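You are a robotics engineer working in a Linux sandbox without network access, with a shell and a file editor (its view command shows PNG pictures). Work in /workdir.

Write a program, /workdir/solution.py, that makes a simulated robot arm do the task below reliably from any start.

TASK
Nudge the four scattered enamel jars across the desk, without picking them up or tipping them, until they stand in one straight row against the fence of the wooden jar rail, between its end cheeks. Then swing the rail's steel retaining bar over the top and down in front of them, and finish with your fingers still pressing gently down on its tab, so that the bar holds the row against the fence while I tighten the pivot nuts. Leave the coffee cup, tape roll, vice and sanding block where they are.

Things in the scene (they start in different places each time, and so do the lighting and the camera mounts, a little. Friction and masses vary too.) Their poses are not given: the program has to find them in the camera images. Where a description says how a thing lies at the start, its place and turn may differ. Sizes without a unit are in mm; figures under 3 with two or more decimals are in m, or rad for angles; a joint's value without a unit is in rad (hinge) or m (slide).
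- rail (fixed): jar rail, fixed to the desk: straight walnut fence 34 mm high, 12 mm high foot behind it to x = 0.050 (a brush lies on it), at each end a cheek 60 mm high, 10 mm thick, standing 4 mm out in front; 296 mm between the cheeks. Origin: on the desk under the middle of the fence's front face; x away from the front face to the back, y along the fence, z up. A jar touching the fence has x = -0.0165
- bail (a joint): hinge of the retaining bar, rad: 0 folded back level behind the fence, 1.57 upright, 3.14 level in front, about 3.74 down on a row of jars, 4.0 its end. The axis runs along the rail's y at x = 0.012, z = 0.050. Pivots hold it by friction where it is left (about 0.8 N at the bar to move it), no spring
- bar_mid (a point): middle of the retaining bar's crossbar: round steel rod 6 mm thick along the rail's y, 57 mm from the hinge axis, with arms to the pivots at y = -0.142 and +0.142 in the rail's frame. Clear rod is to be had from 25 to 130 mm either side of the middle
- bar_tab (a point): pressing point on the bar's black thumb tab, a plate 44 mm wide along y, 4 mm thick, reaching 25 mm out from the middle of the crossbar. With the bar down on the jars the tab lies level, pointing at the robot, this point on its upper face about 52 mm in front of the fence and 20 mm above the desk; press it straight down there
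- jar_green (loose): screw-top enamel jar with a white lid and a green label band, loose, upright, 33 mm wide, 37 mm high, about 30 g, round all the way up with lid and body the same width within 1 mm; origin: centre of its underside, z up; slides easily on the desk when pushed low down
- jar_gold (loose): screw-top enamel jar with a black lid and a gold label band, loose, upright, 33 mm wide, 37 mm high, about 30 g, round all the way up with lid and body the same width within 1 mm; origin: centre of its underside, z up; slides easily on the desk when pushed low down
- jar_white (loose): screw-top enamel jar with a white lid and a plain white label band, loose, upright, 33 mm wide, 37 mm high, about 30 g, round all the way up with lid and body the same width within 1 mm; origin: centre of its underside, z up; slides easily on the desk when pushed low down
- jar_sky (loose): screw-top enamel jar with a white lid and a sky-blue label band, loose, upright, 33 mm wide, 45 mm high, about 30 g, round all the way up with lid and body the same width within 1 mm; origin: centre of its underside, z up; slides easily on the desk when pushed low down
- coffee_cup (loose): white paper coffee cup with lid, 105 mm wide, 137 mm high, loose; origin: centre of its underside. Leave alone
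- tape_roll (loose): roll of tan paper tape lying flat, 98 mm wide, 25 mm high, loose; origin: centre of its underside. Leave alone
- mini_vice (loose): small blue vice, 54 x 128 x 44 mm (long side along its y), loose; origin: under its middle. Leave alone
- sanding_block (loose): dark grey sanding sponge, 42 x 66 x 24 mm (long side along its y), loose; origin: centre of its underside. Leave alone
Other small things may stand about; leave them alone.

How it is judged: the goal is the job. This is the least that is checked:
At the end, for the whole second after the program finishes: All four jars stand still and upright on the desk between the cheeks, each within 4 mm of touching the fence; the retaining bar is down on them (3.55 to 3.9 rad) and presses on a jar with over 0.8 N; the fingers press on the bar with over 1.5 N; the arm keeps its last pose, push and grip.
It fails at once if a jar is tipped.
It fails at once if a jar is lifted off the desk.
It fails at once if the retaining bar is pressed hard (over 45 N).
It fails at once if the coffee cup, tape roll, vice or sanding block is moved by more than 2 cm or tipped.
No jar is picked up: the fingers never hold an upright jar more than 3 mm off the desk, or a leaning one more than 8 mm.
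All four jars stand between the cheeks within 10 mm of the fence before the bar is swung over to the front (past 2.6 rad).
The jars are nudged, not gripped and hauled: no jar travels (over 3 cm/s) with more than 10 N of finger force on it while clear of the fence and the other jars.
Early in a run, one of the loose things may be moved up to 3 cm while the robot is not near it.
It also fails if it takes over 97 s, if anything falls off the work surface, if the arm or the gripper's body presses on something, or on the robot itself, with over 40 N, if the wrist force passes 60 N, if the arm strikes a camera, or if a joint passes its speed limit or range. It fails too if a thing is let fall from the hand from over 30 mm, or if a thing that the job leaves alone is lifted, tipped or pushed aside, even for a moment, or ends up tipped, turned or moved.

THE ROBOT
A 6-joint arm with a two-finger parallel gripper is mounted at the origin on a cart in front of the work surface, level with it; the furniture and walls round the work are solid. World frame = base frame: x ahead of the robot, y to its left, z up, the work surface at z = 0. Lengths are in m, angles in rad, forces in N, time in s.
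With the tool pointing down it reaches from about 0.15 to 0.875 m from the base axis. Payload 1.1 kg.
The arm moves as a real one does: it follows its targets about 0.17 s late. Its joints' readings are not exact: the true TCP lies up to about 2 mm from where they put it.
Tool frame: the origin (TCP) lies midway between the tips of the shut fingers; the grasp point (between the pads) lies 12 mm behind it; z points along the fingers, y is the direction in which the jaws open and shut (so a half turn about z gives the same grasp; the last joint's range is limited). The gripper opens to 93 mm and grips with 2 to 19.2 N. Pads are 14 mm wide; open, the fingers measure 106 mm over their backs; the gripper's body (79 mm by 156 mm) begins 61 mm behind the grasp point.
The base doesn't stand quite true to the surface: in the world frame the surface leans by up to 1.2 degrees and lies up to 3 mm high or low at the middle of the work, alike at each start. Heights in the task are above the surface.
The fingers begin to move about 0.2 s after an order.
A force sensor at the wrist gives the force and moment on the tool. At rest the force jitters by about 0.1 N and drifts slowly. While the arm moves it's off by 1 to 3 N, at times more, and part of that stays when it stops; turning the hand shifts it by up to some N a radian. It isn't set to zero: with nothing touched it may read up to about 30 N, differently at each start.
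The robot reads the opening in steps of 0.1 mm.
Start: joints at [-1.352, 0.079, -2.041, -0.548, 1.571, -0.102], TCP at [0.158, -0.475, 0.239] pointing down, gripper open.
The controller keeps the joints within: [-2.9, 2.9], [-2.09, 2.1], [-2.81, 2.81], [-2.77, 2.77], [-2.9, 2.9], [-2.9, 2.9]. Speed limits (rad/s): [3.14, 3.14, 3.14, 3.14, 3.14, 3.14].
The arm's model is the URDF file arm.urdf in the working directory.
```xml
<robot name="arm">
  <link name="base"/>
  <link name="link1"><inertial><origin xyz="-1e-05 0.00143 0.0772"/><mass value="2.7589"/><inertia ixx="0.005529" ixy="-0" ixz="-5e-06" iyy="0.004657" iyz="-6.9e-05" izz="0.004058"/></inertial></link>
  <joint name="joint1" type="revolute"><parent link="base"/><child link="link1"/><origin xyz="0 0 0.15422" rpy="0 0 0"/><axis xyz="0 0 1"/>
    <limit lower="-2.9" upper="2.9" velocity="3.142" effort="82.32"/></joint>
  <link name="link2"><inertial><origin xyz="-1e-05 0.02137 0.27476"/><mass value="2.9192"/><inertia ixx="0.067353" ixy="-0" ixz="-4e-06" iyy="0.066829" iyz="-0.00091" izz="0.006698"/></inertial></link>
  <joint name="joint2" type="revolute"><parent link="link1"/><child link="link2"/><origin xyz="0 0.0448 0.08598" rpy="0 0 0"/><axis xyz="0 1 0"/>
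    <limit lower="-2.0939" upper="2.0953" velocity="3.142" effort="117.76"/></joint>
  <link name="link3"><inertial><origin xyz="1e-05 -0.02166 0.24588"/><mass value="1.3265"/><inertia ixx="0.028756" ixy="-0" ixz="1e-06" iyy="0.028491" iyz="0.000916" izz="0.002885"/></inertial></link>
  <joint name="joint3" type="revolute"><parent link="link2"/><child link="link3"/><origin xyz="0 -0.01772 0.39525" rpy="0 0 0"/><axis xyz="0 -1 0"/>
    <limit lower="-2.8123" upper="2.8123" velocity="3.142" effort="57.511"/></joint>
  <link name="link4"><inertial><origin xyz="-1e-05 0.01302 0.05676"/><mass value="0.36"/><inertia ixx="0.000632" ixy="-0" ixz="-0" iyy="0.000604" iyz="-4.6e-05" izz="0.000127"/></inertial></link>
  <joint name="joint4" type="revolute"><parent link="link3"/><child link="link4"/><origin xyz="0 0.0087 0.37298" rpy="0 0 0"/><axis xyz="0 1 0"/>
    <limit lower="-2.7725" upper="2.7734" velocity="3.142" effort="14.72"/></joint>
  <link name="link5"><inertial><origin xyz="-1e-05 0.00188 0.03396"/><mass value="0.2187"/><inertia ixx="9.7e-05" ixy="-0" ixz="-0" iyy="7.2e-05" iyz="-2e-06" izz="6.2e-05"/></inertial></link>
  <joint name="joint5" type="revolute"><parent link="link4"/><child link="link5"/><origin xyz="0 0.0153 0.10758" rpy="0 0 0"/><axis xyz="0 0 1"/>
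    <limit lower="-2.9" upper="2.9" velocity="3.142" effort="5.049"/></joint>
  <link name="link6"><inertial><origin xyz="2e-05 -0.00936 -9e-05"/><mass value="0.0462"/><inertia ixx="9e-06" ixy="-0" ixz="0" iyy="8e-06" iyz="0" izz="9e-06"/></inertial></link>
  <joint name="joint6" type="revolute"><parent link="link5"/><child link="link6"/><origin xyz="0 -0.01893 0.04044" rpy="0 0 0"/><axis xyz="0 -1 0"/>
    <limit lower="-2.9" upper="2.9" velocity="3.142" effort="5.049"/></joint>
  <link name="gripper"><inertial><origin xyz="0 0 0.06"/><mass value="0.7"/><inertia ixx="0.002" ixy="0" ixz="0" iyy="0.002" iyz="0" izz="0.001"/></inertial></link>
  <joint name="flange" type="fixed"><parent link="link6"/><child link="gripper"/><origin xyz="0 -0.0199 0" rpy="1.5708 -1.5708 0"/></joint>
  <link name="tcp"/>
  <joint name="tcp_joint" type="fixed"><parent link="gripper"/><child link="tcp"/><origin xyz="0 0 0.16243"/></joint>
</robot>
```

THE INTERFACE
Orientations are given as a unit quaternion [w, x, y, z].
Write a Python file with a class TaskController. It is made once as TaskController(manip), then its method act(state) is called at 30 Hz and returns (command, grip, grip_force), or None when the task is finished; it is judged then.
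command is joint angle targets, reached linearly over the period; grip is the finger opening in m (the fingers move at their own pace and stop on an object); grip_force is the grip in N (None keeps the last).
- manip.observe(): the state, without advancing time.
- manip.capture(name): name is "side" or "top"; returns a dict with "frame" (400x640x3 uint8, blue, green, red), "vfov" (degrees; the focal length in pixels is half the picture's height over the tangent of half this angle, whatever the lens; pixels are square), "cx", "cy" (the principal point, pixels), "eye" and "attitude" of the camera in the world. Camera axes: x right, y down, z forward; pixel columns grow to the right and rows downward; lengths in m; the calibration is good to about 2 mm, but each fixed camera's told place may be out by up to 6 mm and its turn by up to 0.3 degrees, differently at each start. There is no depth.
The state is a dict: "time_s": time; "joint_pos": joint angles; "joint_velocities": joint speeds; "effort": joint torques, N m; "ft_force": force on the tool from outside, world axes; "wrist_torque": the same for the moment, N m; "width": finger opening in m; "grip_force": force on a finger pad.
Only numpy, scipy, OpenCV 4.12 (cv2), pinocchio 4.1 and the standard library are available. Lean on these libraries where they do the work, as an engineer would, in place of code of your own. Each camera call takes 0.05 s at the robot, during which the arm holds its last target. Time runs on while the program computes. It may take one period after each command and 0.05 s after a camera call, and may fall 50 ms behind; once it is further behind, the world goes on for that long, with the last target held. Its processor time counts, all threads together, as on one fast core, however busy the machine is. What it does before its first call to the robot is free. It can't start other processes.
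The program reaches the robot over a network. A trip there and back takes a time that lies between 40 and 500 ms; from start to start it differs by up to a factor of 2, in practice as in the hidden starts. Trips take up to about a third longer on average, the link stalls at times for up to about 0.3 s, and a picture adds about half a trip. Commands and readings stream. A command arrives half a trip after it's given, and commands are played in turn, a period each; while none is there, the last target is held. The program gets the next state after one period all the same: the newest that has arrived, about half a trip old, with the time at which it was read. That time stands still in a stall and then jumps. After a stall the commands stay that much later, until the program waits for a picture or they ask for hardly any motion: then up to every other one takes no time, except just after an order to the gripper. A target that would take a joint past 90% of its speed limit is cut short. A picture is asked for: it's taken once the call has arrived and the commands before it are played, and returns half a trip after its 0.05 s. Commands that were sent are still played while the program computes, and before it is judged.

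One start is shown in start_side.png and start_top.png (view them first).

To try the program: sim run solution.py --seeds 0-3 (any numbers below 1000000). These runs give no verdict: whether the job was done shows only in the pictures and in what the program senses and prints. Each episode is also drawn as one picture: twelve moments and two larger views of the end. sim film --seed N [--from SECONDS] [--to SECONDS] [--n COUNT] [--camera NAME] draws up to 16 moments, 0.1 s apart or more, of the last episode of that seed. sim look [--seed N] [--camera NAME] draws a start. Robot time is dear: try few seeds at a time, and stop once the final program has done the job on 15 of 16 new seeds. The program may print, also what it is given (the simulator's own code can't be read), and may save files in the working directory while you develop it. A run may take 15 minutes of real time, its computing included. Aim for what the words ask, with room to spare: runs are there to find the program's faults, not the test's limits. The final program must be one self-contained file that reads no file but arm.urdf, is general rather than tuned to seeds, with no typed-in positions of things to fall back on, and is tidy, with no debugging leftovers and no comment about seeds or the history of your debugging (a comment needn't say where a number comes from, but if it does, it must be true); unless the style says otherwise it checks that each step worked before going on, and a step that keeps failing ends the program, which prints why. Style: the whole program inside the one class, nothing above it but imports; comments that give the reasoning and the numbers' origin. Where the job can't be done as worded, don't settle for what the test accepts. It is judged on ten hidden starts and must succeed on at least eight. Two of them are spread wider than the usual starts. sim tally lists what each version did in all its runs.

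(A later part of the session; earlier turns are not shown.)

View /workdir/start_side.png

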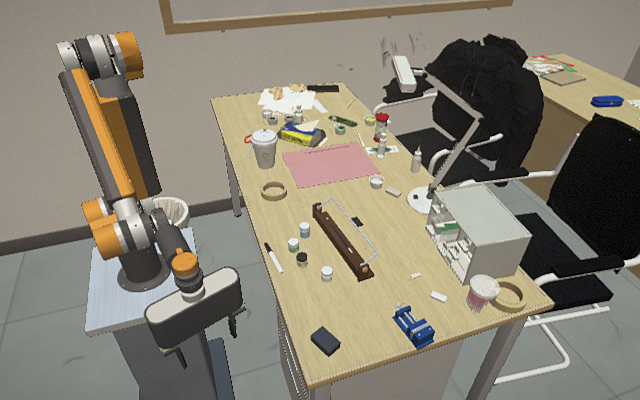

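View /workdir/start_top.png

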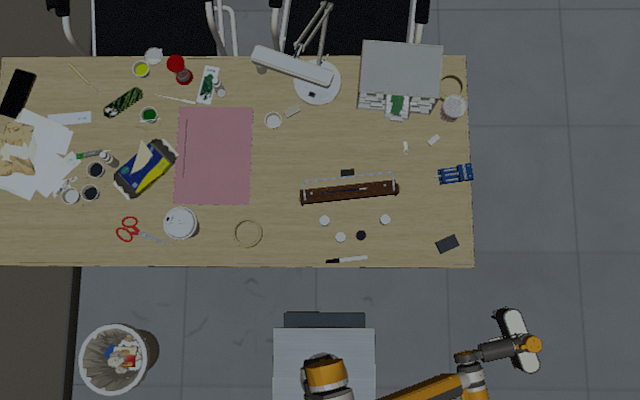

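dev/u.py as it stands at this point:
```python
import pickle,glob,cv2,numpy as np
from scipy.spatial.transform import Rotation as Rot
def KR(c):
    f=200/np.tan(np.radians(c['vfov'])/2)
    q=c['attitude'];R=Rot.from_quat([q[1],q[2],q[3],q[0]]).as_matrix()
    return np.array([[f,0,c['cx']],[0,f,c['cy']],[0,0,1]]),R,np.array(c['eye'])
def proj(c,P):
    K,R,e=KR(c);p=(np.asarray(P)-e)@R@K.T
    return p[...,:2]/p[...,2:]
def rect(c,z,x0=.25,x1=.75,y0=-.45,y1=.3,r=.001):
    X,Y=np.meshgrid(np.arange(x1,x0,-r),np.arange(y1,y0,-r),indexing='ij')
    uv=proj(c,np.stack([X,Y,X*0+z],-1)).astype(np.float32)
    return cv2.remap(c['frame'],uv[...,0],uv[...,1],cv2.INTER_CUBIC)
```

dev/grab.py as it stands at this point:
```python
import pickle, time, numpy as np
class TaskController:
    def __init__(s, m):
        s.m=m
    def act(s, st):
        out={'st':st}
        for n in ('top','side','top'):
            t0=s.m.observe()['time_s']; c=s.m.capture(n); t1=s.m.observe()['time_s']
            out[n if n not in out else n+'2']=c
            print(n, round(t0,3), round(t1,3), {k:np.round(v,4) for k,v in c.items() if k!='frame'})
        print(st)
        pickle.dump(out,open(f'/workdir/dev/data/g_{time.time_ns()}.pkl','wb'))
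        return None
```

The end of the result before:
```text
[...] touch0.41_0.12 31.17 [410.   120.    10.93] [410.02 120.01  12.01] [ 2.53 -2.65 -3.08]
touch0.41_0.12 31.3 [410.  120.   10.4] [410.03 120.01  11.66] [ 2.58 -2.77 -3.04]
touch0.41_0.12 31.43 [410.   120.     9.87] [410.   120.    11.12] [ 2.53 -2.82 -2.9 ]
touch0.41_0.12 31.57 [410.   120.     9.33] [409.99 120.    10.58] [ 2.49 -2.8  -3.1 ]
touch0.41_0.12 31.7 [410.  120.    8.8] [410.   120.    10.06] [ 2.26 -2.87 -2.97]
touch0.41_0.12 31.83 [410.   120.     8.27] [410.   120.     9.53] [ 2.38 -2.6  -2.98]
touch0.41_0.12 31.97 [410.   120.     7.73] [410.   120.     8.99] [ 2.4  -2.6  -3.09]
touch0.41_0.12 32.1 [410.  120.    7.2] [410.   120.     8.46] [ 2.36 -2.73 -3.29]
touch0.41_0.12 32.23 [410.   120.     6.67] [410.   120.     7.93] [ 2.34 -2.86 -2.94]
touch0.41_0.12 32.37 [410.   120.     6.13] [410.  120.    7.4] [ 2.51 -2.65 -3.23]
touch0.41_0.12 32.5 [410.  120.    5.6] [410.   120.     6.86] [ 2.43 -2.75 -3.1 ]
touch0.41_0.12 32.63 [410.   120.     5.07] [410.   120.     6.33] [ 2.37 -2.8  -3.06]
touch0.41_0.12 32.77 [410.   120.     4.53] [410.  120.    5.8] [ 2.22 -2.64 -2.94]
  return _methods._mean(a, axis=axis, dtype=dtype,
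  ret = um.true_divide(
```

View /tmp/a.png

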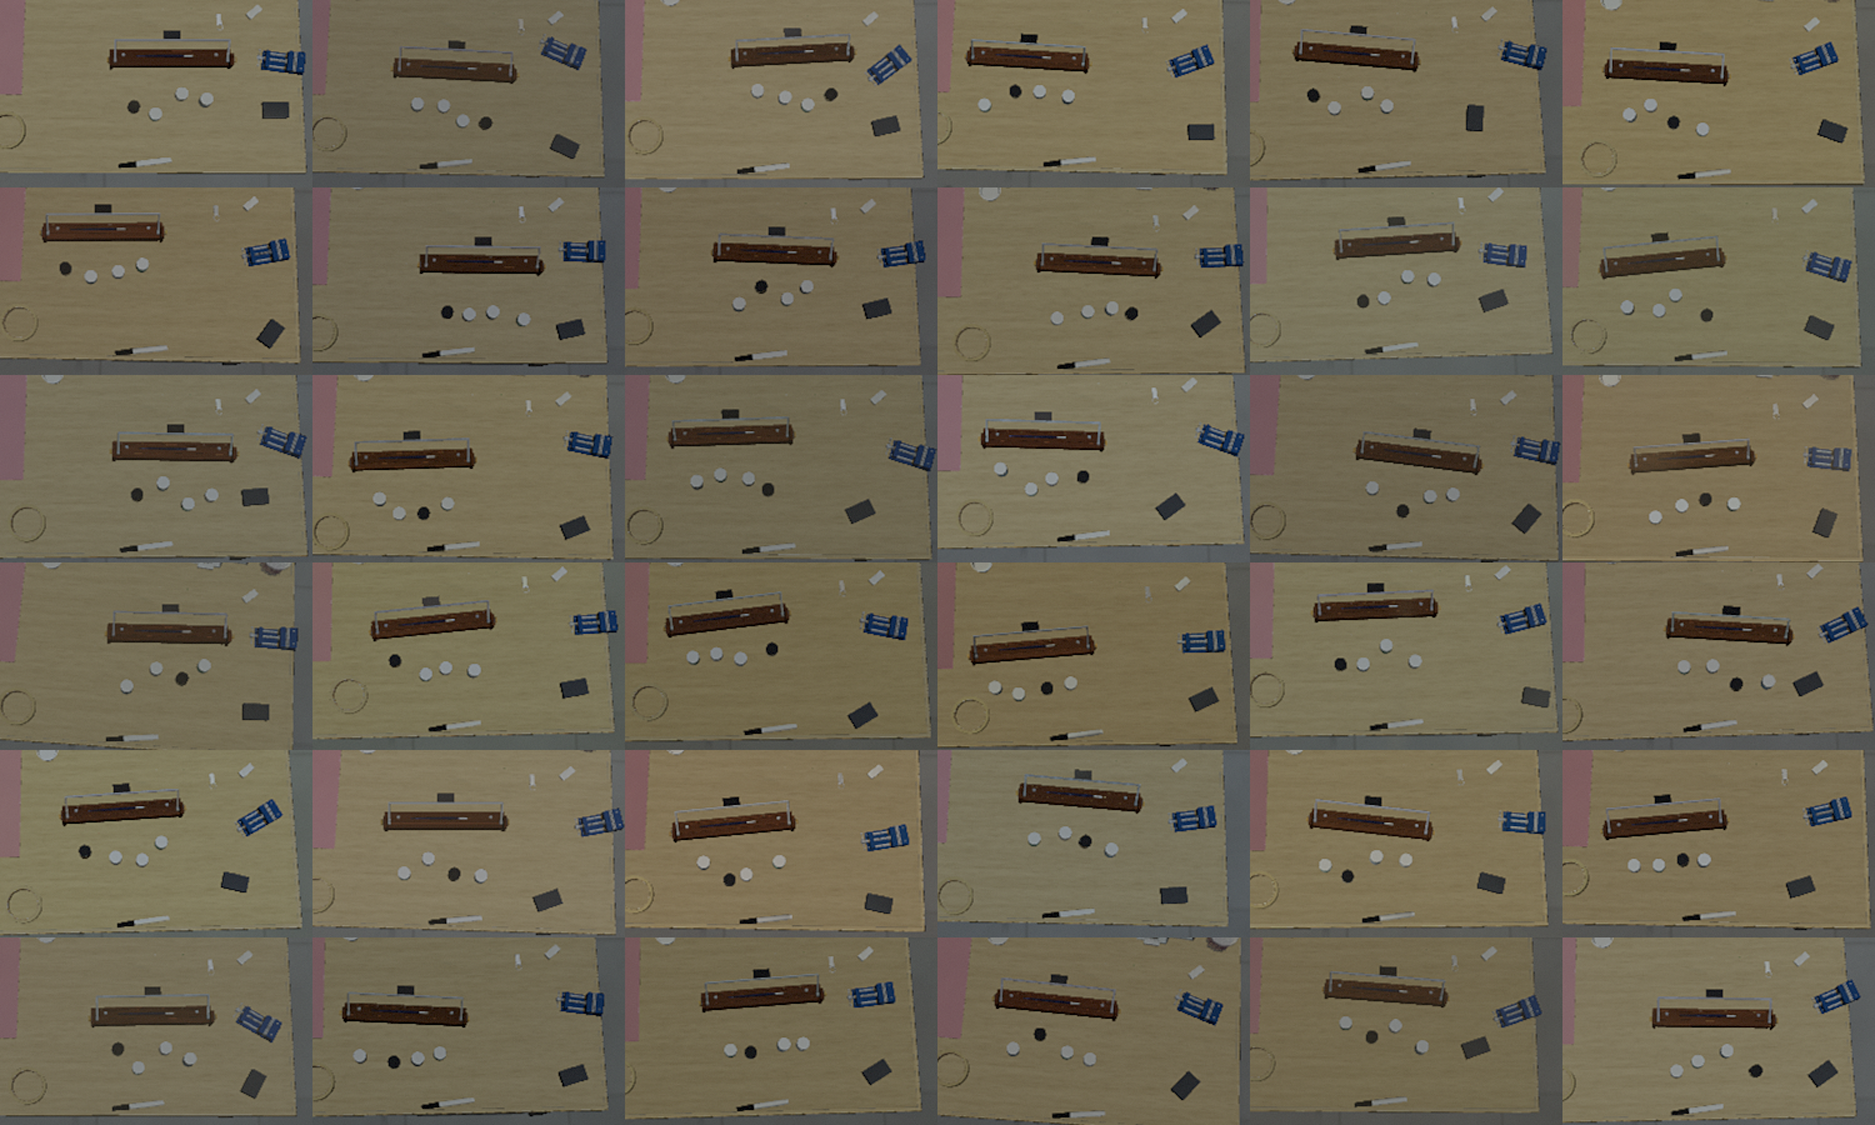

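```bash
cd /workdir; cat > solution.py <<'E'
import itertools

import cv2
import numpy as np
import pinocchio as pin
from scipy import ndimage, optimize
from scipy.spatial.distance import cdist
from scipy.spatial.transform import Rotation


class TaskController:
    """Nudges four jars against the rail's fence, swings the bar over and holds it down.

    The job is one generator, _job, in which every yield is one control period. A step
    that keeps failing raises RuntimeError, which ends the program with its reason.

    Lengths are in m. Places are in the rail's frame unless called "world". A pose is
    the TCP's world x, y, z, then the hand's heading and its tilt from the vertical.
    """

    PERIOD = 1 / 30

    # Sizes from the task's description.
    JAR_RADIUS = 0.0165
    LID_HEIGHT = 0.040      # between the 37 and 45 mm jars: under 1 mm of parallax either way
    FENCE_HEIGHT = 0.034
    HINGE = np.array([0.012, 0.0, 0.050])
    BAR_RADIUS = 0.057
    BAR_HALF_LENGTH = 0.142
    ROD = 0.006
    BAR_DOWN = 3.74
    TAB_LENGTH = 0.025
    TAB_X, TAB_Z = -0.052, 0.020
    # The rail as boxes (x0, x1, y0, y1, top), in drawing order for a camera on its right:
    # foot, left cheek, fence, right cheek. The fence's thickness and the cheeks' depth
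    # are read off camera pictures, the rest is from the description.
    RAIL_BOXES = ((0.0, 0.050, -0.158, 0.158, 0.012), (-0.004, 0.028, 0.148, 0.158, 0.060),
                  (0.0, 0.016, -0.148, 0.148, 0.034), (-0.004, 0.028, -0.158, -0.148, 0.060))
    # The wrist's round orange cap, on the tool axis; measured in a close side picture.
    CAP_RADIUS, CAP_BEHIND_TCP = 0.0185, 0.234

    # Jars are nudged with the fingers held 22 mm apart. The 33 mm jar cannot get between
    # them: it rides on their two front edges, which centre it and steer it.
    FORK_GAP = 0.022
    FORK_REACH = 0.0193     # TCP to jar centre: half a pad (7 mm) + sqrt(16.5^2 - 11^2) mm
    FORK_TILT = 0.12        # the tips lead, so that only they touch the jar
    PUSH_HEIGHT = 0.008     # a push this low tips a jar only at a friction of 16.5 / 8 = 2
    RUN_UP = 0.012          # the fingers come down this far short of the jar
    ROW_HALF_LENGTH = 0.112  # leaves 10 mm between a jar and the bar's arms
    HOVER = 0.075           # 30 mm over the tallest jar, 15 mm over the cheeks

    # Speeds, m/s. The arm is stiff (6 to 15 N/mm measured against the desk) and news of a
    # contact is about 0.3 s old, so anything rigid is met at a creep.
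    TRAVEL, DESCENT, NUDGE, CREEP = 0.30, 0.14, 0.06, 0.003
    TURN_RATE = 1.3         # rad/s, under half the joints' limit
    TOUCH_FORCE = 2.0       # above the bar's 0.8 N of friction and a sliding jar's drag
    HOLD_FORCE = 6.0        # gentle, yet four times the least that is asked for

    # The overhead map in which jars and clutter are found, at 1 mm a cell.
    CELL = 0.001
    MAP_X = np.arange(-0.260, 0.020, CELL)
    MAP_Y = np.arange(-0.240, 0.240, CELL)

    def __init__(self, manip):
        self.manip = manip
        self.model = pin.buildModelFromUrdf("arm.urdf")
        self.data = self.model.createData()
        self.tcp_frame = self.model.getFrameId("tcp")
        self.state = self.joints = self.pose = None
        self.opening, self.grip_force = self.FORK_GAP, 19.0
        self.rail = None                    # world x, y and yaw
        self.desk_height = self.desk_lean = 0.0
        self.pixel_shift = {"top": np.zeros(2), "side": np.zeros(2)}
        self.jars = None
        self.clutter = np.zeros((len(self.MAP_X), len(self.MAP_Y)), bool)
        self.script = self._job()

    def act(self, state):
        self.state = state
        try:
            next(self.script)
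        except StopIteration:
            return None
        except RuntimeError as reason:
            self._report(f"STOPPED: {reason}")
            return None
        return self.joints, self.opening, self.grip_force

    def _report(self, text):
        print(f"{self.state['time_s']:5.1f} s  {text}")

    # ------------------------------------------------------------------ the job

    def _job(self):
        self.joints = np.array(self.state["joint_pos"])
        tcp = self._forward(self.joints)
        self.pose = np.r_[tcp.translation, np.arctan2(tcp.rotation[1, 0], tcp.rotation[0, 0]), 0.0]
        yield from self._survey()
        yield from self._line_up_jars()
        yield from self._swing_bar()
        yield from self._hold_bar_down()

    def _survey(self):
        """Find the rail and the jars, and tie the top camera and the desk to the arm."""
        photo = self._photo("top")          # the arm starts clear of the desk
        self.rail = self._fit_rail(photo, self._spot_rail(photo))
        self.jars = self._find_jars(photo, self.MAP_X[0])
        yield from self._stand_back()
        self._calibrate_top_camera()
        self.rail = self._fit_rail(photo, self._spot_rail(photo))
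        yield from self._feel_desk_plane()
        self.rail = self._fit_rail(photo, self.rail)
        self.jars = self._find_jars(photo, self.MAP_X[0])
        self._report(f"rail at {self.rail.round(4)}, desk {self.desk_height * 1e3:.1f} mm high, "
                     f"leaning {np.degrees(self.desk_lean):.2f} deg")

    def _stand_back(self):
        """Park the hand on the robot's side of the jars, out of the top camera's way."""
        # 90 mm allows for a jar's radius, the 30 mm it may have been moved and the hand's
        # half thickness with its parallax. Within 0.33 m of the base the elbow nears its limit.
        y = np.clip(self._to_rail(self.pose[:3])[1], -0.05, 0.05)
        pose = self._pose(self.jars[:, 0].min() - 0.090, y, self.HOVER + 0.015)
        pose[:2] *= max(1.0, 0.33 / np.hypot(*pose[:2]))
        yield from self._glide([pose], self.TRAVEL)
        yield from self._settle()

    def _feel_desk_plane(self):
        """Touch the fence's top near both ends: unlike the bare desk it stays clear of things.

        The lean across the rail is ignored: it is at most 3 mm over the jars' 0.15 m.
        """
        touches = []
        for y in (-0.10, 0.10):
            # First: 3 mm of height, 2 mm of TCP error and 1.2 degrees over 0.2 m.
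            # Second: 1.2 degrees over the 0.2 m from the first, and 1 mm to spare.
            doubt = 0.0052 if touches else 0.009
            above = self._pose(0.006, y, self.HOVER)
            yield from self._glide([above], self.TRAVEL)
            yield from self._glide([self._pose(0.006, y, self.FENCE_HEIGHT + doubt)], self.DESCENT)
            touch = yield from self._feel([0, 0, -1], 2 * doubt + 0.002, speed=0.004)
            if touch is None:
                raise RuntimeError("the top of the fence is not where the camera put it")
            touches.append(touch[2] - self.FENCE_HEIGHT)
            self.desk_height = np.mean(touches)
            yield from self._glide([above], self.DESCENT)
        self.desk_lean = (touches[1] - touches[0]) / 0.20

    def _line_up_jars(self):
        """Push the jars home one by one, with a fresh look before and after every push."""
        seats = np.empty((0, 2))            # where a jar has been felt to meet the fence
        for pushes in itertools.count():
            yield from self._stand_back()
            clear_from = self._to_rail(self.pose[:3])[0] + 0.045
            self.jars = self._find_jars(self._photo("top"), clear_from)
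            gaps = -self.jars[:, 0] - self.JAR_RADIUS
            seated = (cdist(self.jars, seats) < 0.010).any(axis=1) & (gaps < 0.003)
            self._report(f"jars at {(self.jars * 1e3).round().tolist()} mm, {seated.sum()} seated")
            if seated.all():
                return
            if pushes == 7:                 # three spare pushes are all the time limit allows
                raise RuntimeError("the jars will not stay against the fence")
            route = self._plan_push(seated)
            # The camera places the fence to about 3 mm; a first contact does so to about 1 mm.
            touch = yield from self._push(route, 0.0025 if len(seats) else 0.005)
            if touch is None:
                self._report("the jar was not felt to meet the fence")
                continue
            self._report(f"jar met the fence at {(touch * 1e3).round(1).tolist()} mm")
            if not len(seats):
                self._move_map(touch[0] + self.JAR_RADIUS)
            seats = np.vstack([seats, [-self.JAR_RADIUS, touch[1]]])

    def _push(self, route, doubt):
        """Steer a jar along the route, then creep until it meets the fence.

        Returns the place of the jar's centre at that contact, or None without one.
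        """
        def behind(x, y, heading, z=self.PUSH_HEIGHT):
            return self._pose(x - self.FORK_REACH * np.cos(heading),
                              y - self.FORK_REACH * np.sin(heading), z, heading, self.FORK_TILT)

        seat_y = route[-1, 1]
        path = [behind(min(x, -self.JAR_RADIUS - doubt), y, heading) for x, y, heading in route]
        yield from self._glide([behind(*route[0], self.HOVER)], self.TRAVEL)
        yield from self._glide(path[:1], self.DESCENT)
        yield from self._glide(path[1:], self.NUDGE)
        touch = yield from self._feel(self._rail_axes()[:, 0], 2 * doubt + 0.002, self.CREEP)
        # Back off level before rising, so that the pads cannot drag the jar upwards.
        yield from self._glide([behind(-self.JAR_RADIUS - 0.010, seat_y, 0.0)], self.NUDGE)
        yield from self._glide([behind(-self.JAR_RADIUS - 0.012, seat_y, 0.0, self.HOVER)],
                               self.TRAVEL)
        return None if touch is None else self._to_rail(touch)[:2] + [self.FORK_REACH, 0.0]

    def _swing_bar(self):
        """Pinch the rod beside the tab and lead it round the hinge to just short of level."""
        # At 2.85 rad the finger tips, 12 mm below the rod, are still 9 mm over the tallest
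        # jar, and the tab has turned far enough to be driven the rest of the way from above.
        release_angle, depth, y = 2.85, 0.012, 0.060

        def at_rod(angle, rise=0.0):
            x, _, z = self._rod_centre(angle)
            return self._pose(x, y, z - depth + rise, np.pi / 2)

        for _ in range(3):
            angle = self._find_bar_angle(self._photo("side"))
            self._report(f"bar at {angle:.2f} rad")
            if angle > release_angle - 0.1:
                return
            # A light pinch lets the rod turn and slide in the pads, which takes up any
            # mismatch between the hand's arc and the bar's.
            self.opening, self.grip_force = 0.024, 4.0
            over_all = self.HINGE[2] + self.BAR_RADIUS + self.TAB_LENGTH
            start = at_rod(angle, over_all - self._rod_centre(angle)[2] + depth)
            yield from self._glide([np.r_[self.pose[:2], start[2], self.pose[3:]], start],
                                   self.TRAVEL)
            yield from self._glide([at_rod(angle)], self.DESCENT)
            yield from self._settle()
            yield from self._set_fingers(0.0)
            held = self._holds_rod()
            if held:
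                arc = [at_rod(a) for a in np.linspace(angle, release_angle, 60)]
                yield from self._glide(arc, 0.05)
                yield from self._settle()
                held = self._holds_rod()
            self._report(f"fingers {self.state['width'] * 1e3:.1f} mm apart, rod held: {held}")
            yield from self._set_fingers(0.016)
            top = self._to_world([0.0, y, over_all])[2]
            yield from self._glide([np.r_[self.pose[:2], top, self.pose[3:]]], self.DESCENT)
            if held:
                return
            yield from self._stand_back()
        raise RuntimeError("the bar's rod keeps escaping the fingers")

    def _holds_rod(self):
        return abs(self.state["width"] - self.ROD) < 0.003

    def _hold_bar_down(self):
        """Drive the tab down with the shut fingers until the bar bears on the jars."""
        def over_tab(z):
            return self._pose(self.TAB_X, 0.0, z, np.pi / 2)

        self.opening, self.grip_force = 0.0, 19.0
        yield from self._glide([over_tab(self._to_rail(self.pose[:3])[2])], self.TRAVEL)
        yield from self._glide([over_tab(0.095)], self.DESCENT)   # the raised tab ends at 86 mm
        yield from self._glide([over_tab(self.TAB_Z + 0.008)], 0.05)
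        yield from self._settle()
        zero = yield from self._mean_force()
        # The tab sinks 64 mm a radian, so 8 mm either way keeps within 3.62 to 3.87 rad.
        if (yield from self._feel([0, 0, -1], 0.016, self.CREEP)) is None:
            raise RuntimeError("the bar did not come to bear on the jars")
        steady = 0
        for _ in range(20):
            yield from self._wait(0.35)
            force = (yield from self._mean_force())[2] - zero[2]
            error = self.HOLD_FORCE - force
            steady = steady + 1 if abs(error) < 1.2 else 0
            if steady == 2:
                height = self._to_rail(self._measured_tcp())[2]
                self._report(f"DONE: pressing with {force:.1f} N, tab {height * 1e3:.1f} mm high")
                return
            if not steady:                  # 15 N/mm, the stiffest measured, never overshoots
                self._command(self.pose - [0, 0, error / 15e3, 0, 0])
        raise RuntimeError("the force on the tab will not settle")

    # ------------------------------------------------------------------ planning a push

    def _plan_push(self, seated):
        """The first push of the cheapest order in which to bring the remaining jars home."""
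        room = ndimage.distance_transform_edt(~self.clutter, sampling=self.CELL)
        options = {i: self._routes(self.jars[i], room) for i in np.flatnonzero(~seated)}
        crowding = {}

        def cost_of(i, standing):
            _, circles, cost = options[i]
            for place in map(tuple, standing):
                if (i, place) not in crowding:
                    distance = np.hypot(circles[..., 0] - place[0], circles[..., 1] - place[1])
                    crowding[i, place] = self._crowding(distance - self.JAR_RADIUS)
                cost = cost + crowding[i, place]
            return cost

        plans = []
        for order in itertools.permutations(options):
            places, routes, total = self.jars.copy(), [], 0.0
            for i in order:
                cost = cost_of(i, np.delete(places, i, axis=0))
                routes.append(options[i][0][cost.argmin()])
                places[i] = routes[-1][-1, :2]
                total += cost.min()
                if len(routes) == 1:
                    first_cost = cost.min()
            plans.append((total, first_cost, routes[0]))
        _, first_cost, route = min(plans, key=lambda plan: plan[0])
        if first_cost >= 1000:
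            raise RuntimeError("there is no room to put the fingers down behind a jar")
        return route

    def _routes(self, jar, room):
        """Candidate routes for one jar, the circles each sweeps, and their costs.

        A route is rows of (x, y, heading) for the seat of the fork: run-up, an optional
        side-step, a straight leg to a gate 10 mm off the fence, and a square finish.
        """
        gate_x = max(-self.JAR_RADIUS - 0.010, jar[0] + 0.001)
        seats = jar[1] + 0.006 * np.arange(-20, 21)
        seats = seats[abs(seats) <= self.ROW_HALF_LENGTH]
        side_steps = [(0.0, 0.0), *itertools.product((-1.05, -0.7, -0.35, 0.35, 0.7, 1.05), (0.035,))]
        routes = []
        for seat, (first, length) in itertools.product(seats, side_steps):
            via = jar + length * np.array([np.cos(first), np.sin(first)])
            second = np.arctan2(seat - via[1], gate_x - via[0])
            if abs(second) > 1.06:          # beyond 60 degrees the hand's body nears the bar
                continue
            first = first if length else second
            start = jar - self.RUN_UP * np.array([np.cos(first), np.sin(first)])
            routes.append([(*start, first), (*via, first), (*via, second), (gate_x, seat, second),
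                           (gate_x, seat, 0.0), (-self.JAR_RADIUS, seat, 0.0)])
        if not routes:
            raise RuntimeError("a jar stands where it cannot be pushed in between the cheeks")
        routes = np.array(routes)

        samples = ndimage.zoom(routes, (1, 26 / 6, 1), order=1)
        place = samples[..., 0] + 1j * samples[..., 1]
        finger = -self.FORK_REACH + 1j * (self.FORK_GAP / 2 + 0.003)
        offsets = np.array([0, finger, finger.conjugate()])
        centres = place[..., None] + np.exp(1j * samples[..., 2:]) * offsets
        circles = np.stack([centres.real, centres.imag], axis=-1)
        cells = (circles - [self.MAP_X[0], self.MAP_Y[0]]) / self.CELL
        to_clutter = ndimage.map_coordinates(room, np.moveaxis(cells, -1, 0), order=0, mode="nearest")
        turning = abs(routes[:, 0, 2]) + abs(np.diff(routes[..., 2])).sum(axis=1)
        detour = np.hypot(*(routes[:, 1, :2] - jar).T) > 0
        # Clutter must not be touched at all, so it is given 4 mm more room than a jar.
        return routes, circles, turning ** 2 + detour + self._crowding(to_clutter - 0.004)

    def _crowding(self, distance):
        """Cost of each route, given the distance from its circles' centres to a thing."""
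        gap = distance - [self.JAR_RADIUS, 0.008, 0.008]    # a finger tip fits in 8 mm
        squeeze = np.maximum(0.010 - gap.min(axis=(1, 2)), 0.0) / 0.004
        # Brushing a jar only nudges it, but coming down on anything must not happen.
        lands_on_it = gap[:, 0, 1:].min(axis=1) < 0.004
        return squeeze ** 2 + 1000 * lands_on_it

    # ------------------------------------------------------------------ frames

    def _rail_axes(self, rail=None):
        yaw = (self.rail if rail is None else rail)[2]
        return Rotation.from_euler("xz", [self.desk_lean, yaw]).as_matrix()

    def _to_world(self, points, rail=None):
        rail = self.rail if rail is None else rail
        return np.asarray(points) @ self._rail_axes(rail).T + [rail[0], rail[1], self.desk_height]

    def _to_rail(self, world):
        return (world - self._to_world([0, 0, 0])) @ self._rail_axes()

    def _pose(self, x, y, z, heading=0.0, tilt=0.0):
        return np.r_[self._to_world([x, y, z]), self.rail[2] + heading, tilt]

    def _rod_centre(self, angle):
        return self.HINGE + self.BAR_RADIUS * np.array([np.cos(angle), 0.0, np.sin(angle)])

    def _move_map(self, shift):
        """Move the rail, and all that the top camera sees with it, along the rail's x."""
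        old, new = self._to_world([[0, 0, 0], [shift, 0, 0]])
        self.pixel_shift["top"] += (self._project(self.top_photo, old)
                                    - self._project(self.top_photo, new))
        self.rail[:2] = new[:2]

    # ------------------------------------------------------------------ moving and feeling

    def _forward(self, joints):
        pin.framesForwardKinematics(self.model, self.data, joints)
        return self.data.oMf[self.tcp_frame].copy()

    def _measured_tcp(self):
        return self._forward(np.array(self.state["joint_pos"])).translation.copy()

    def _command(self, pose):
        """Set the joint targets for a pose near the last one, by Newton's method."""
        goal = Rotation.from_euler("xyz", [np.pi, -pose[4], pose[3]]).as_matrix()
        joints = self.joints
        for _ in range(10):
            tcp = self._forward(joints)
            error = np.r_[pose[:3] - tcp.translation, pin.log3(goal @ tcp.rotation.T)]
            if abs(error).max() < 1e-6:
                break
            jacobian = pin.computeFrameJacobian(self.model, self.data, joints, self.tcp_frame,
                                                pin.LOCAL_WORLD_ALIGNED)
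            joints = joints + np.linalg.solve(jacobian, error)
        if abs(error).max() > 1e-4 or (abs(joints) > self.model.upperPositionLimit - 0.03).any():
            raise RuntimeError(f"the arm cannot reach {pose.round(3)}")
        self.joints, self.pose = joints, pose

    def _glide(self, poses, speed):
        """Move through the poses in straight lines, easing in and out over 0.27 s."""
        knots = np.array([self.pose, *poses])
        legs = np.diff(knots, axis=0)
        durations = np.maximum(np.linalg.norm(legs[:, :3], axis=1) / speed,
                               abs(legs[:, 3:]).max(axis=1) / self.TURN_RATE)
        times = np.r_[0.0, np.cumsum(durations + 1e-6)] / self.PERIOD
        ticks = np.arange(-3, np.ceil(times[-1]) + 5)
        path = np.column_stack([np.interp(ticks, times, column) for column in knots.T])
        kernel = np.array([1, 2, 3, 4, 5, 4, 3, 2, 1]) / 25
        for pose in ndimage.convolve1d(path, kernel, axis=0, mode="nearest"):
            self._command(pose)
            yield

    def _wait(self, seconds):
        for _ in range(round(seconds / self.PERIOD)):
            yield

    def _settle(self):
        """Wait until the readings show that the arm has caught up with its target."""
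        for _ in range(round(2.5 / self.PERIOD)):
            if np.linalg.norm(self._measured_tcp() - self.pose[:3]) < 0.0006:
                return
            yield
        self._report("the arm is held off its target")

    def _set_fingers(self, opening):
        """Order an opening and wait until the fingers have moved and stopped again."""
        self.opening = opening
        before, widths = self.state["width"], {}
        for _ in range(round(2.0 / self.PERIOD)):
            yield
            widths[self.state["time_s"]] = self.state["width"]  # a stalled link adds nothing
            last = list(widths.values())[-4:]
            if len(last) == 4 and np.ptp(last) < 0.0003 and abs(last[-1] - before) > 0.002:
                return

    def _mean_force(self):
        forces = []
        for _ in range(4):
            yield
            forces.append(self.state["ft_force"])
        return np.mean(forces, axis=0)

    def _feel(self, direction, distance, speed):
        """Creep in a world direction; return the TCP's world place at contact, or None.

        The sensor is zeroed at rest just before, because its offset wanders as the arm moves.
        """
        yield from self._settle()
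        zero = yield from self._mean_force()
        start, along = self.pose, np.r_[direction, 0.0, 0.0]
        ordered = 0.0
        for _ in range(round((distance / speed + 3.0) / self.PERIOD)):
            tcp = self._measured_tcp()
            reached = (tcp - start[:3]) @ direction
            if (zero - self.state["ft_force"]) @ direction > self.TOUCH_FORCE:
                # Take back most of what was ordered while the news was on its way.
                self._command(start + along * min(ordered, reached + 0.0003))
                yield
                return tcp
            if reached > distance - 0.0003:
                break
            # Staying within 1.6 mm of the newest reading bounds the force when the link stalls.
            ordered = min(ordered + speed * self.PERIOD, reached + 0.0016, distance)
            self._command(start + along * ordered)
            yield
        return None

    # ------------------------------------------------------------------ seeing

    def _photo(self, name):
        """A picture with its camera; its colours are ratios to the desk's, whatever the light."""
        shot = self.manip.capture(name)
        self.state = self.manip.observe()
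        focal = shot["frame"].shape[0] / 2 / np.tan(np.radians(shot["vfov"]) / 2)
        lens = np.array([[focal, 0, shot["cx"]], [0, focal, shot["cy"]], [0, 0, 1]])
        axes = Rotation.from_quat(np.roll(shot["attitude"], -1)).as_matrix()
        photo = {"name": name, "eye": np.array(shot["eye"]), "matrix": lens @ axes.T,
                 "colour": shot["frame"].astype(np.float32)}
        # Most of what lies ahead of the robot within its reach is bare desk.
        ahead = self._grid(np.arange(0.35, 0.8, 0.01), np.arange(-0.35, 0.35, 0.01), 0.0)
        photo["colour"] /= np.median(self._sample(photo, ahead), axis=(0, 1))
        if name == "top":
            self.top_photo = photo
        return photo

    @staticmethod
    def _grid(xs, ys, z):
        return np.stack(np.broadcast_arrays(xs[:, None], ys[None, :], z), axis=-1)

    def _project(self, photo, world):
        ray = (world - photo["eye"]) @ photo["matrix"].T
        return ray[..., :2] / ray[..., 2:] + self.pixel_shift[photo["name"]]

    def _sample(self, photo, world):
        """The picture's colours at a two-dimensional array of world points."""
        pixels = self._project(photo, world).astype(np.float32)
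        return cv2.remap(photo["colour"], pixels, None, cv2.INTER_LINEAR,
                         borderMode=cv2.BORDER_REPLICATE)

    def _disc_score(self, image, radius):
        """At each map cell, the mean inside a disc less the mean in a 6 mm ring round it."""
        half = int((radius + 0.007) / self.CELL)
        distance = np.hypot(*np.mgrid[-half:half + 1, -half:half + 1]) * self.CELL
        disc = distance <= radius
        ring = ~disc & (distance <= radius + 0.006)
        return cv2.filter2D(image, -1, disc / disc.sum() - ring / ring.sum())

    def _calibrate_top_camera(self):
        """Shift the top picture so that the wrist's cap appears where the joints put it.

        The camera's told place and turn leave up to 15 mm of error on the desk.
        """
        photo = self._photo("top")
        cap = self._measured_tcp() + [0, 0, self.CAP_BEHIND_TCP]
        span = np.arange(-0.050, 0.050, self.CELL / 2)[::2]
        window = cap + self._grid(span, span, 0.0)
        blue, _, red = cv2.split(self._sample(photo, window))
        score = self._disc_score(np.clip((red - blue) / 0.6, 0, 1), self.CAP_RADIUS)
        seen = window[np.unravel_index(score.argmax(), score.shape)]
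        if score.max() < 0.3 or np.linalg.norm(seen - cap) > 0.022:
            raise RuntimeError("the top camera does not show the wrist's cap")
        self.pixel_shift["top"] += self._project(photo, seen) - self._project(photo, cap)
        self._report(f"top camera out by {((seen - cap)[:2] * 1e3).round().tolist()} mm")

    def _spot_rail(self, photo):
        """A rough rail pose: the dark, reddish patch within reach that is most like it in size."""
        cell = 0.003
        xs, ys = np.arange(0.25, 0.9, cell), np.arange(-0.6, 0.6, cell)
        colour = cv2.blur(self._sample(photo, self._grid(xs, ys, 0.02)), (3, 3))
        blue, green, red = cv2.split(colour)
        walnut = (np.maximum(blue, green) < 0.8) & (red > 1.05 * green) & (red > blue)
        walnut = cv2.morphologyEx(walnut.astype(np.uint8), cv2.MORPH_CLOSE, np.ones((3, 3)))
        walnut = cv2.morphologyEx(walnut, cv2.MORPH_OPEN, np.ones((4, 4)))
        patches = []
        for outline in cv2.findContours(walnut, cv2.RETR_EXTERNAL, cv2.CHAIN_APPROX_SIMPLE)[0]:
            (column, row), sides, degrees = cv2.minAreaRect(outline)
            misfit = abs(max(sides) * cell - 0.316) + abs(min(sides) * cell - 0.054)
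            yaw = -np.radians((degrees + 90 * (sides[0] < sides[1]) + 90) % 180 - 90)
            patches.append((misfit, xs[0] + row * cell - 0.024 * np.cos(yaw),
                            ys[0] + column * cell - 0.024 * np.sin(yaw), yaw))
        if not patches or min(patches)[0] > 0.08:
            raise RuntimeError("the rail is not to be seen")
        return np.array(min(patches)[1:])

    def _fit_rail(self, photo, guess):
        """The rail pose at which a drawing of its boxes best matches the picture's darkness."""
        boxes = np.array([list(itertools.product((x0, x1), (y0, y1), (0.0, top)))
                          for x0, x1, y0, y1, top in self.RAIL_BOXES])
        pixels = self._project(photo, self._to_world(boxes, guess)).reshape(-1, 2)
        corner = np.maximum(pixels.min(axis=0).astype(int) - 12, 0)
        right, bottom = pixels.max(axis=0).astype(int) + 12
        darkness = np.maximum(1 - photo["colour"][corner[1]:bottom, corner[0]:right, 1], 0)
        height, width = darkness.shape

        def draw(rail):
            # Drawn four times finer, with OpenCV's four bits of fraction, for smooth edges.
            canvas = np.zeros((4 * height, 4 * width), np.float32)
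            for box in self._project(photo, self._to_world(boxes, rail)):
                box = (((box - corner) * 4 + 1.5) * 16).round().astype(np.int32)
                cv2.fillConvexPoly(canvas, cv2.convexHull(box), 0.8, shift=4)          # sides
                cv2.fillConvexPoly(canvas, cv2.convexHull(box[1::2].copy()), 0.6, shift=4)  # top
            return cv2.resize(canvas, (width, height), interpolation=cv2.INTER_AREA)

        rail = np.array(guess)
        for blur in (2.5, 0.8):             # coarse to fine, in pixels
            seen = cv2.GaussianBlur(darkness, (0, 0), blur)
            near = ndimage.binary_dilation(draw(rail) > 0, iterations=round(2 * blur))

            def misfit(trial):
                drawn = cv2.GaussianBlur(draw(trial), (0, 0), blur)[near]
                return drawn * (drawn @ seen[near]) / (drawn @ drawn) - seen[near]

            def slopes(trial):
                return np.column_stack([(misfit(trial + step) - misfit(trial - step)) / (2 * step.sum())
                                        for step in np.diag([0.001, 0.001, 0.006])])

            rail = optimize.least_squares(misfit, rail, slopes, loss="soft_l1", f_scale=0.1,
                                          x_scale=[1, 1, 6], max_nfev=8).x
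        if np.linalg.norm(misfit(rail)) > 0.45 * np.linalg.norm(seen[near]):
            raise RuntimeError(f"the rail's shape does not fit the {photo['name']} picture")
        return rail

    def _find_jars(self, photo, clear_from):
        """The four lids' places; also maps the clutter. The hand hides x below clear_from."""
        grid = self._grid(self.MAP_X, self.MAP_Y, self.LID_HEIGHT)
        blue, green, red = cv2.split(self._sample(photo, self._to_world(grid)))
        visible = self.MAP_X >= clear_from
        # White lids show 1.55 times the desk's blue or more, the black one at most 0.4 of
        # its red. The fence is as dark, but reddish, and lies beyond x = 0.
        white = np.clip((blue - 1) / 0.55, 0, 1)
        black = np.clip((1 - red) / 0.6, 0, 1) * np.clip(1 - (red - blue) / 0.15, 0, 1)
        black[self.MAP_X > 0] = 0
        jars = []
        for image, count in ((white, 3), (black, 1)):
            score = self._disc_score(image, self.JAR_RADIUS)
            score[~visible] = 0
            for _ in range(count):
                if score.max() < 0.45:
                    raise RuntimeError("not all four jars are to be seen")
                row, column = np.unravel_index(score.argmax(), score.shape)
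                jars.append(grid[row, column, :2])
                cv2.circle(score, (int(column), int(row)), round(0.028 / self.CELL), 0, -1)

        # Clutter is whatever differs from the desk and is neither a jar nor the rail.
        low = self._grid(self.MAP_X, self.MAP_Y, self.PUSH_HEIGHT)
        colour = cv2.blur(self._sample(photo, self._to_world(low)), (5, 5))
        clutter = (abs(colour[..., 0] - 1) > 0.3) | (abs(colour[..., 2] - 1) > 0.25)
        clutter[self.MAP_X > -0.012] = False
        for x, y in jars:
            clutter &= np.hypot(self.MAP_X[:, None] - x - 0.003, self.MAP_Y - y) > 0.030
        self.clutter[visible] = clutter[visible]
        return np.array(jars)

    def _find_bar_angle(self, photo):
        """The hinge angle that best lays the bar's rods on steel and its tab on black."""
        # Refitting the rail in this picture cancels the side camera's own error.
        rail = self._fit_rail(photo, self.rail)
        angles = np.arange(-0.1, 4.0, 0.01)
        rods = np.array([self._rod_centre(angle) for angle in angles])[:, None]
        along = np.array([0.0, self.BAR_HALF_LENGTH, 0.0])
        crossbar = rods + np.linspace(-1, 1, 40)[:, None] * along
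        arm = self.HINGE + np.linspace(0.4, 1, 10)[:, None] * (rods - self.HINGE)
        steel = np.concatenate([crossbar, arm + along, arm - along], axis=1)
        slope = angles - (self.BAR_DOWN - np.pi)        # the tab is level with the bar down
        outward = np.column_stack([np.cos(slope), 0 * slope, np.sin(slope)])[:, None]
        tab = np.concatenate([rods + reach * self.TAB_LENGTH * outward
                              + np.linspace(-0.13, 0.13, 7)[:, None] * along
                              for reach in (0.3, 0.55, 0.8)], axis=1)
        blue, _, red = cv2.split(self._sample(photo, self._to_world(steel, rail)))
        steeliness = np.clip(blue - red, 0, 0.6).mean(axis=1)
        blackness = 1 - self._sample(photo, self._to_world(tab, rail))[..., 2].mean(axis=1)
        score = ndimage.gaussian_filter1d(steeliness + 0.3 * blackness, 2)
        if score.max() < 0.2:
            raise RuntimeError("the bar is not to be seen")
        return angles[score.argmax()]
E
cat > dev/off.py <<'E'
import sys,time;sys.path[:0]=['/workdir/dev','/workdir']
from u import *
from solution import TaskController as T
np.set_printoptions(precision=3,suppress=True,linewidth=200)
G=[pickle.load(open(f,'rb')) for f in sorted(glob.glob('/workdir/dev/data/g_*'))]
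class M:
    def __init__(s,d):s.d=d
    def capture(s,n):return s.d[n]
    def observe(s):return {'time_s':0}
def overlay(c,ph,rail,ang=None,jars=None,route=None,Z=4):
    ctr=c._project(ph,c._to_world([-.02,0,.02],rail)).astype(int);o=ctr-[65,55]
    im=cv2.resize(c.manip.d[ph['name']]['frame'][o[1]:o[1]+110,o[0]:o[0]+130],None,fx=Z,fy=Z,interpolation=cv2.INTER_CUBIC)
    P=lambda p:((c._project(ph,c._to_world(p,rail))-o+.5)*Z*16).astype(np.int32)
    for x0,x1,y0,y1,z in c.RAIL_BOXES:
        cv2.polylines(im,[P([[x0,y0,z],[x1,y0,z],[x1,y1,z],[x0,y1,z]])],True,(0,255,0),1,cv2.LINE_AA,4)
    cv2.polylines(im,[P([[0,-.148,0],[0,.148,0]])],True,(0,255,255),1,cv2.LINE_AA,4)
    if ang is not None:
        r=c._rod_centre(ang);a=np.array([0,.142,0])
        cv2.polylines(im,[P([c.HINGE+a,r+a,r-a,c.HINGE-a])],False,(0,0,255),1,cv2.LINE_AA,4)
    if jars is not None:
        t=np.linspace(0,6.3,30)
        for x,y in jars: cv2.polylines(im,[P(np.c_[x+.0165*np.cos(t),y+.0165*np.sin(t),t*0+.04])],True,(0,0,255),1,cv2.LINE_AA,4)
    if route is not None: cv2.polylines(im,[P(np.c_[route[:,:2],route[:,0]*0+.04])],False,(255,0,0),1,cv2.LINE_AA,4)
    return im
if __name__=='__main__':
    rows=[]
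    for d in G:
        c=T(M(d));c.desk_height=.002;c.desk_lean=.018;t=[time.process_time()]
        ph=c._photo('top');g=c._spot_rail(ph);t+=[time.process_time()];c.rail=c._fit_rail(ph,g);t+=[time.process_time()]
        c.jars=c._find_jars(ph,-1);t+=[time.process_time()];r=c._plan_push(np.zeros(4,bool));t+=[time.process_time()]
        ps=c._photo('side');a=c._find_bar_angle(ps);t+=[time.process_time()];rs=c._fit_rail(ps,c.rail)
        print(g,c.rail,rs,a,c.jars.ravel(),np.diff(t))
        rows.append(np.vstack([overlay(c,ph,c.rail,a,c.jars,r),overlay(c,ps,rs,a)]))
    cv2.imwrite('/tmp/a.png',np.hstack(rows))
E
OMP_NUM_THREADS=1 OPENBLAS_NUM_THREADS=1 python3 dev/off.py
```

View /tmp/a.png

```text
[ 0.582 -0.051  0.098] [ 0.579 -0.051  0.105] [ 0.586 -0.064  0.106] 0.5399999999999997 [-0.074  0.028 -0.099  0.09  -0.121 -0.027 -0.1   -0.087] [0.008 0.014 0.04  0.023 0.023]
[ 0.551 -0.095  0.019] [ 0.548 -0.095  0.021] [ 0.551 -0.091  0.016] 0.3899999999999998 [-0.087  0.039 -0.118 -0.034 -0.097 -0.098 -0.085  0.103] [0.008 0.017 0.037 0.018 0.021]
[ 0.561 -0.165 -0.124] [ 0.559 -0.164 -0.121] [ 0.552 -0.164 -0.118] 0.8899999999999996 [-0.09   0.093 -0.066 -0.095 -0.065 -0.025 -0.125  0.039] [0.006 0.016 0.037 0.016 0.022]
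[ 0.594 -0.143 -0.104] [ 0.592 -0.143 -0.099] [ 0.591 -0.137 -0.096] 0.7699999999999996 [-0.081  0.095 -0.079 -0.105 -0.082  0.029 -0.086 -0.03 ] [0.007 0.014 0.036 0.015 0.024]
```

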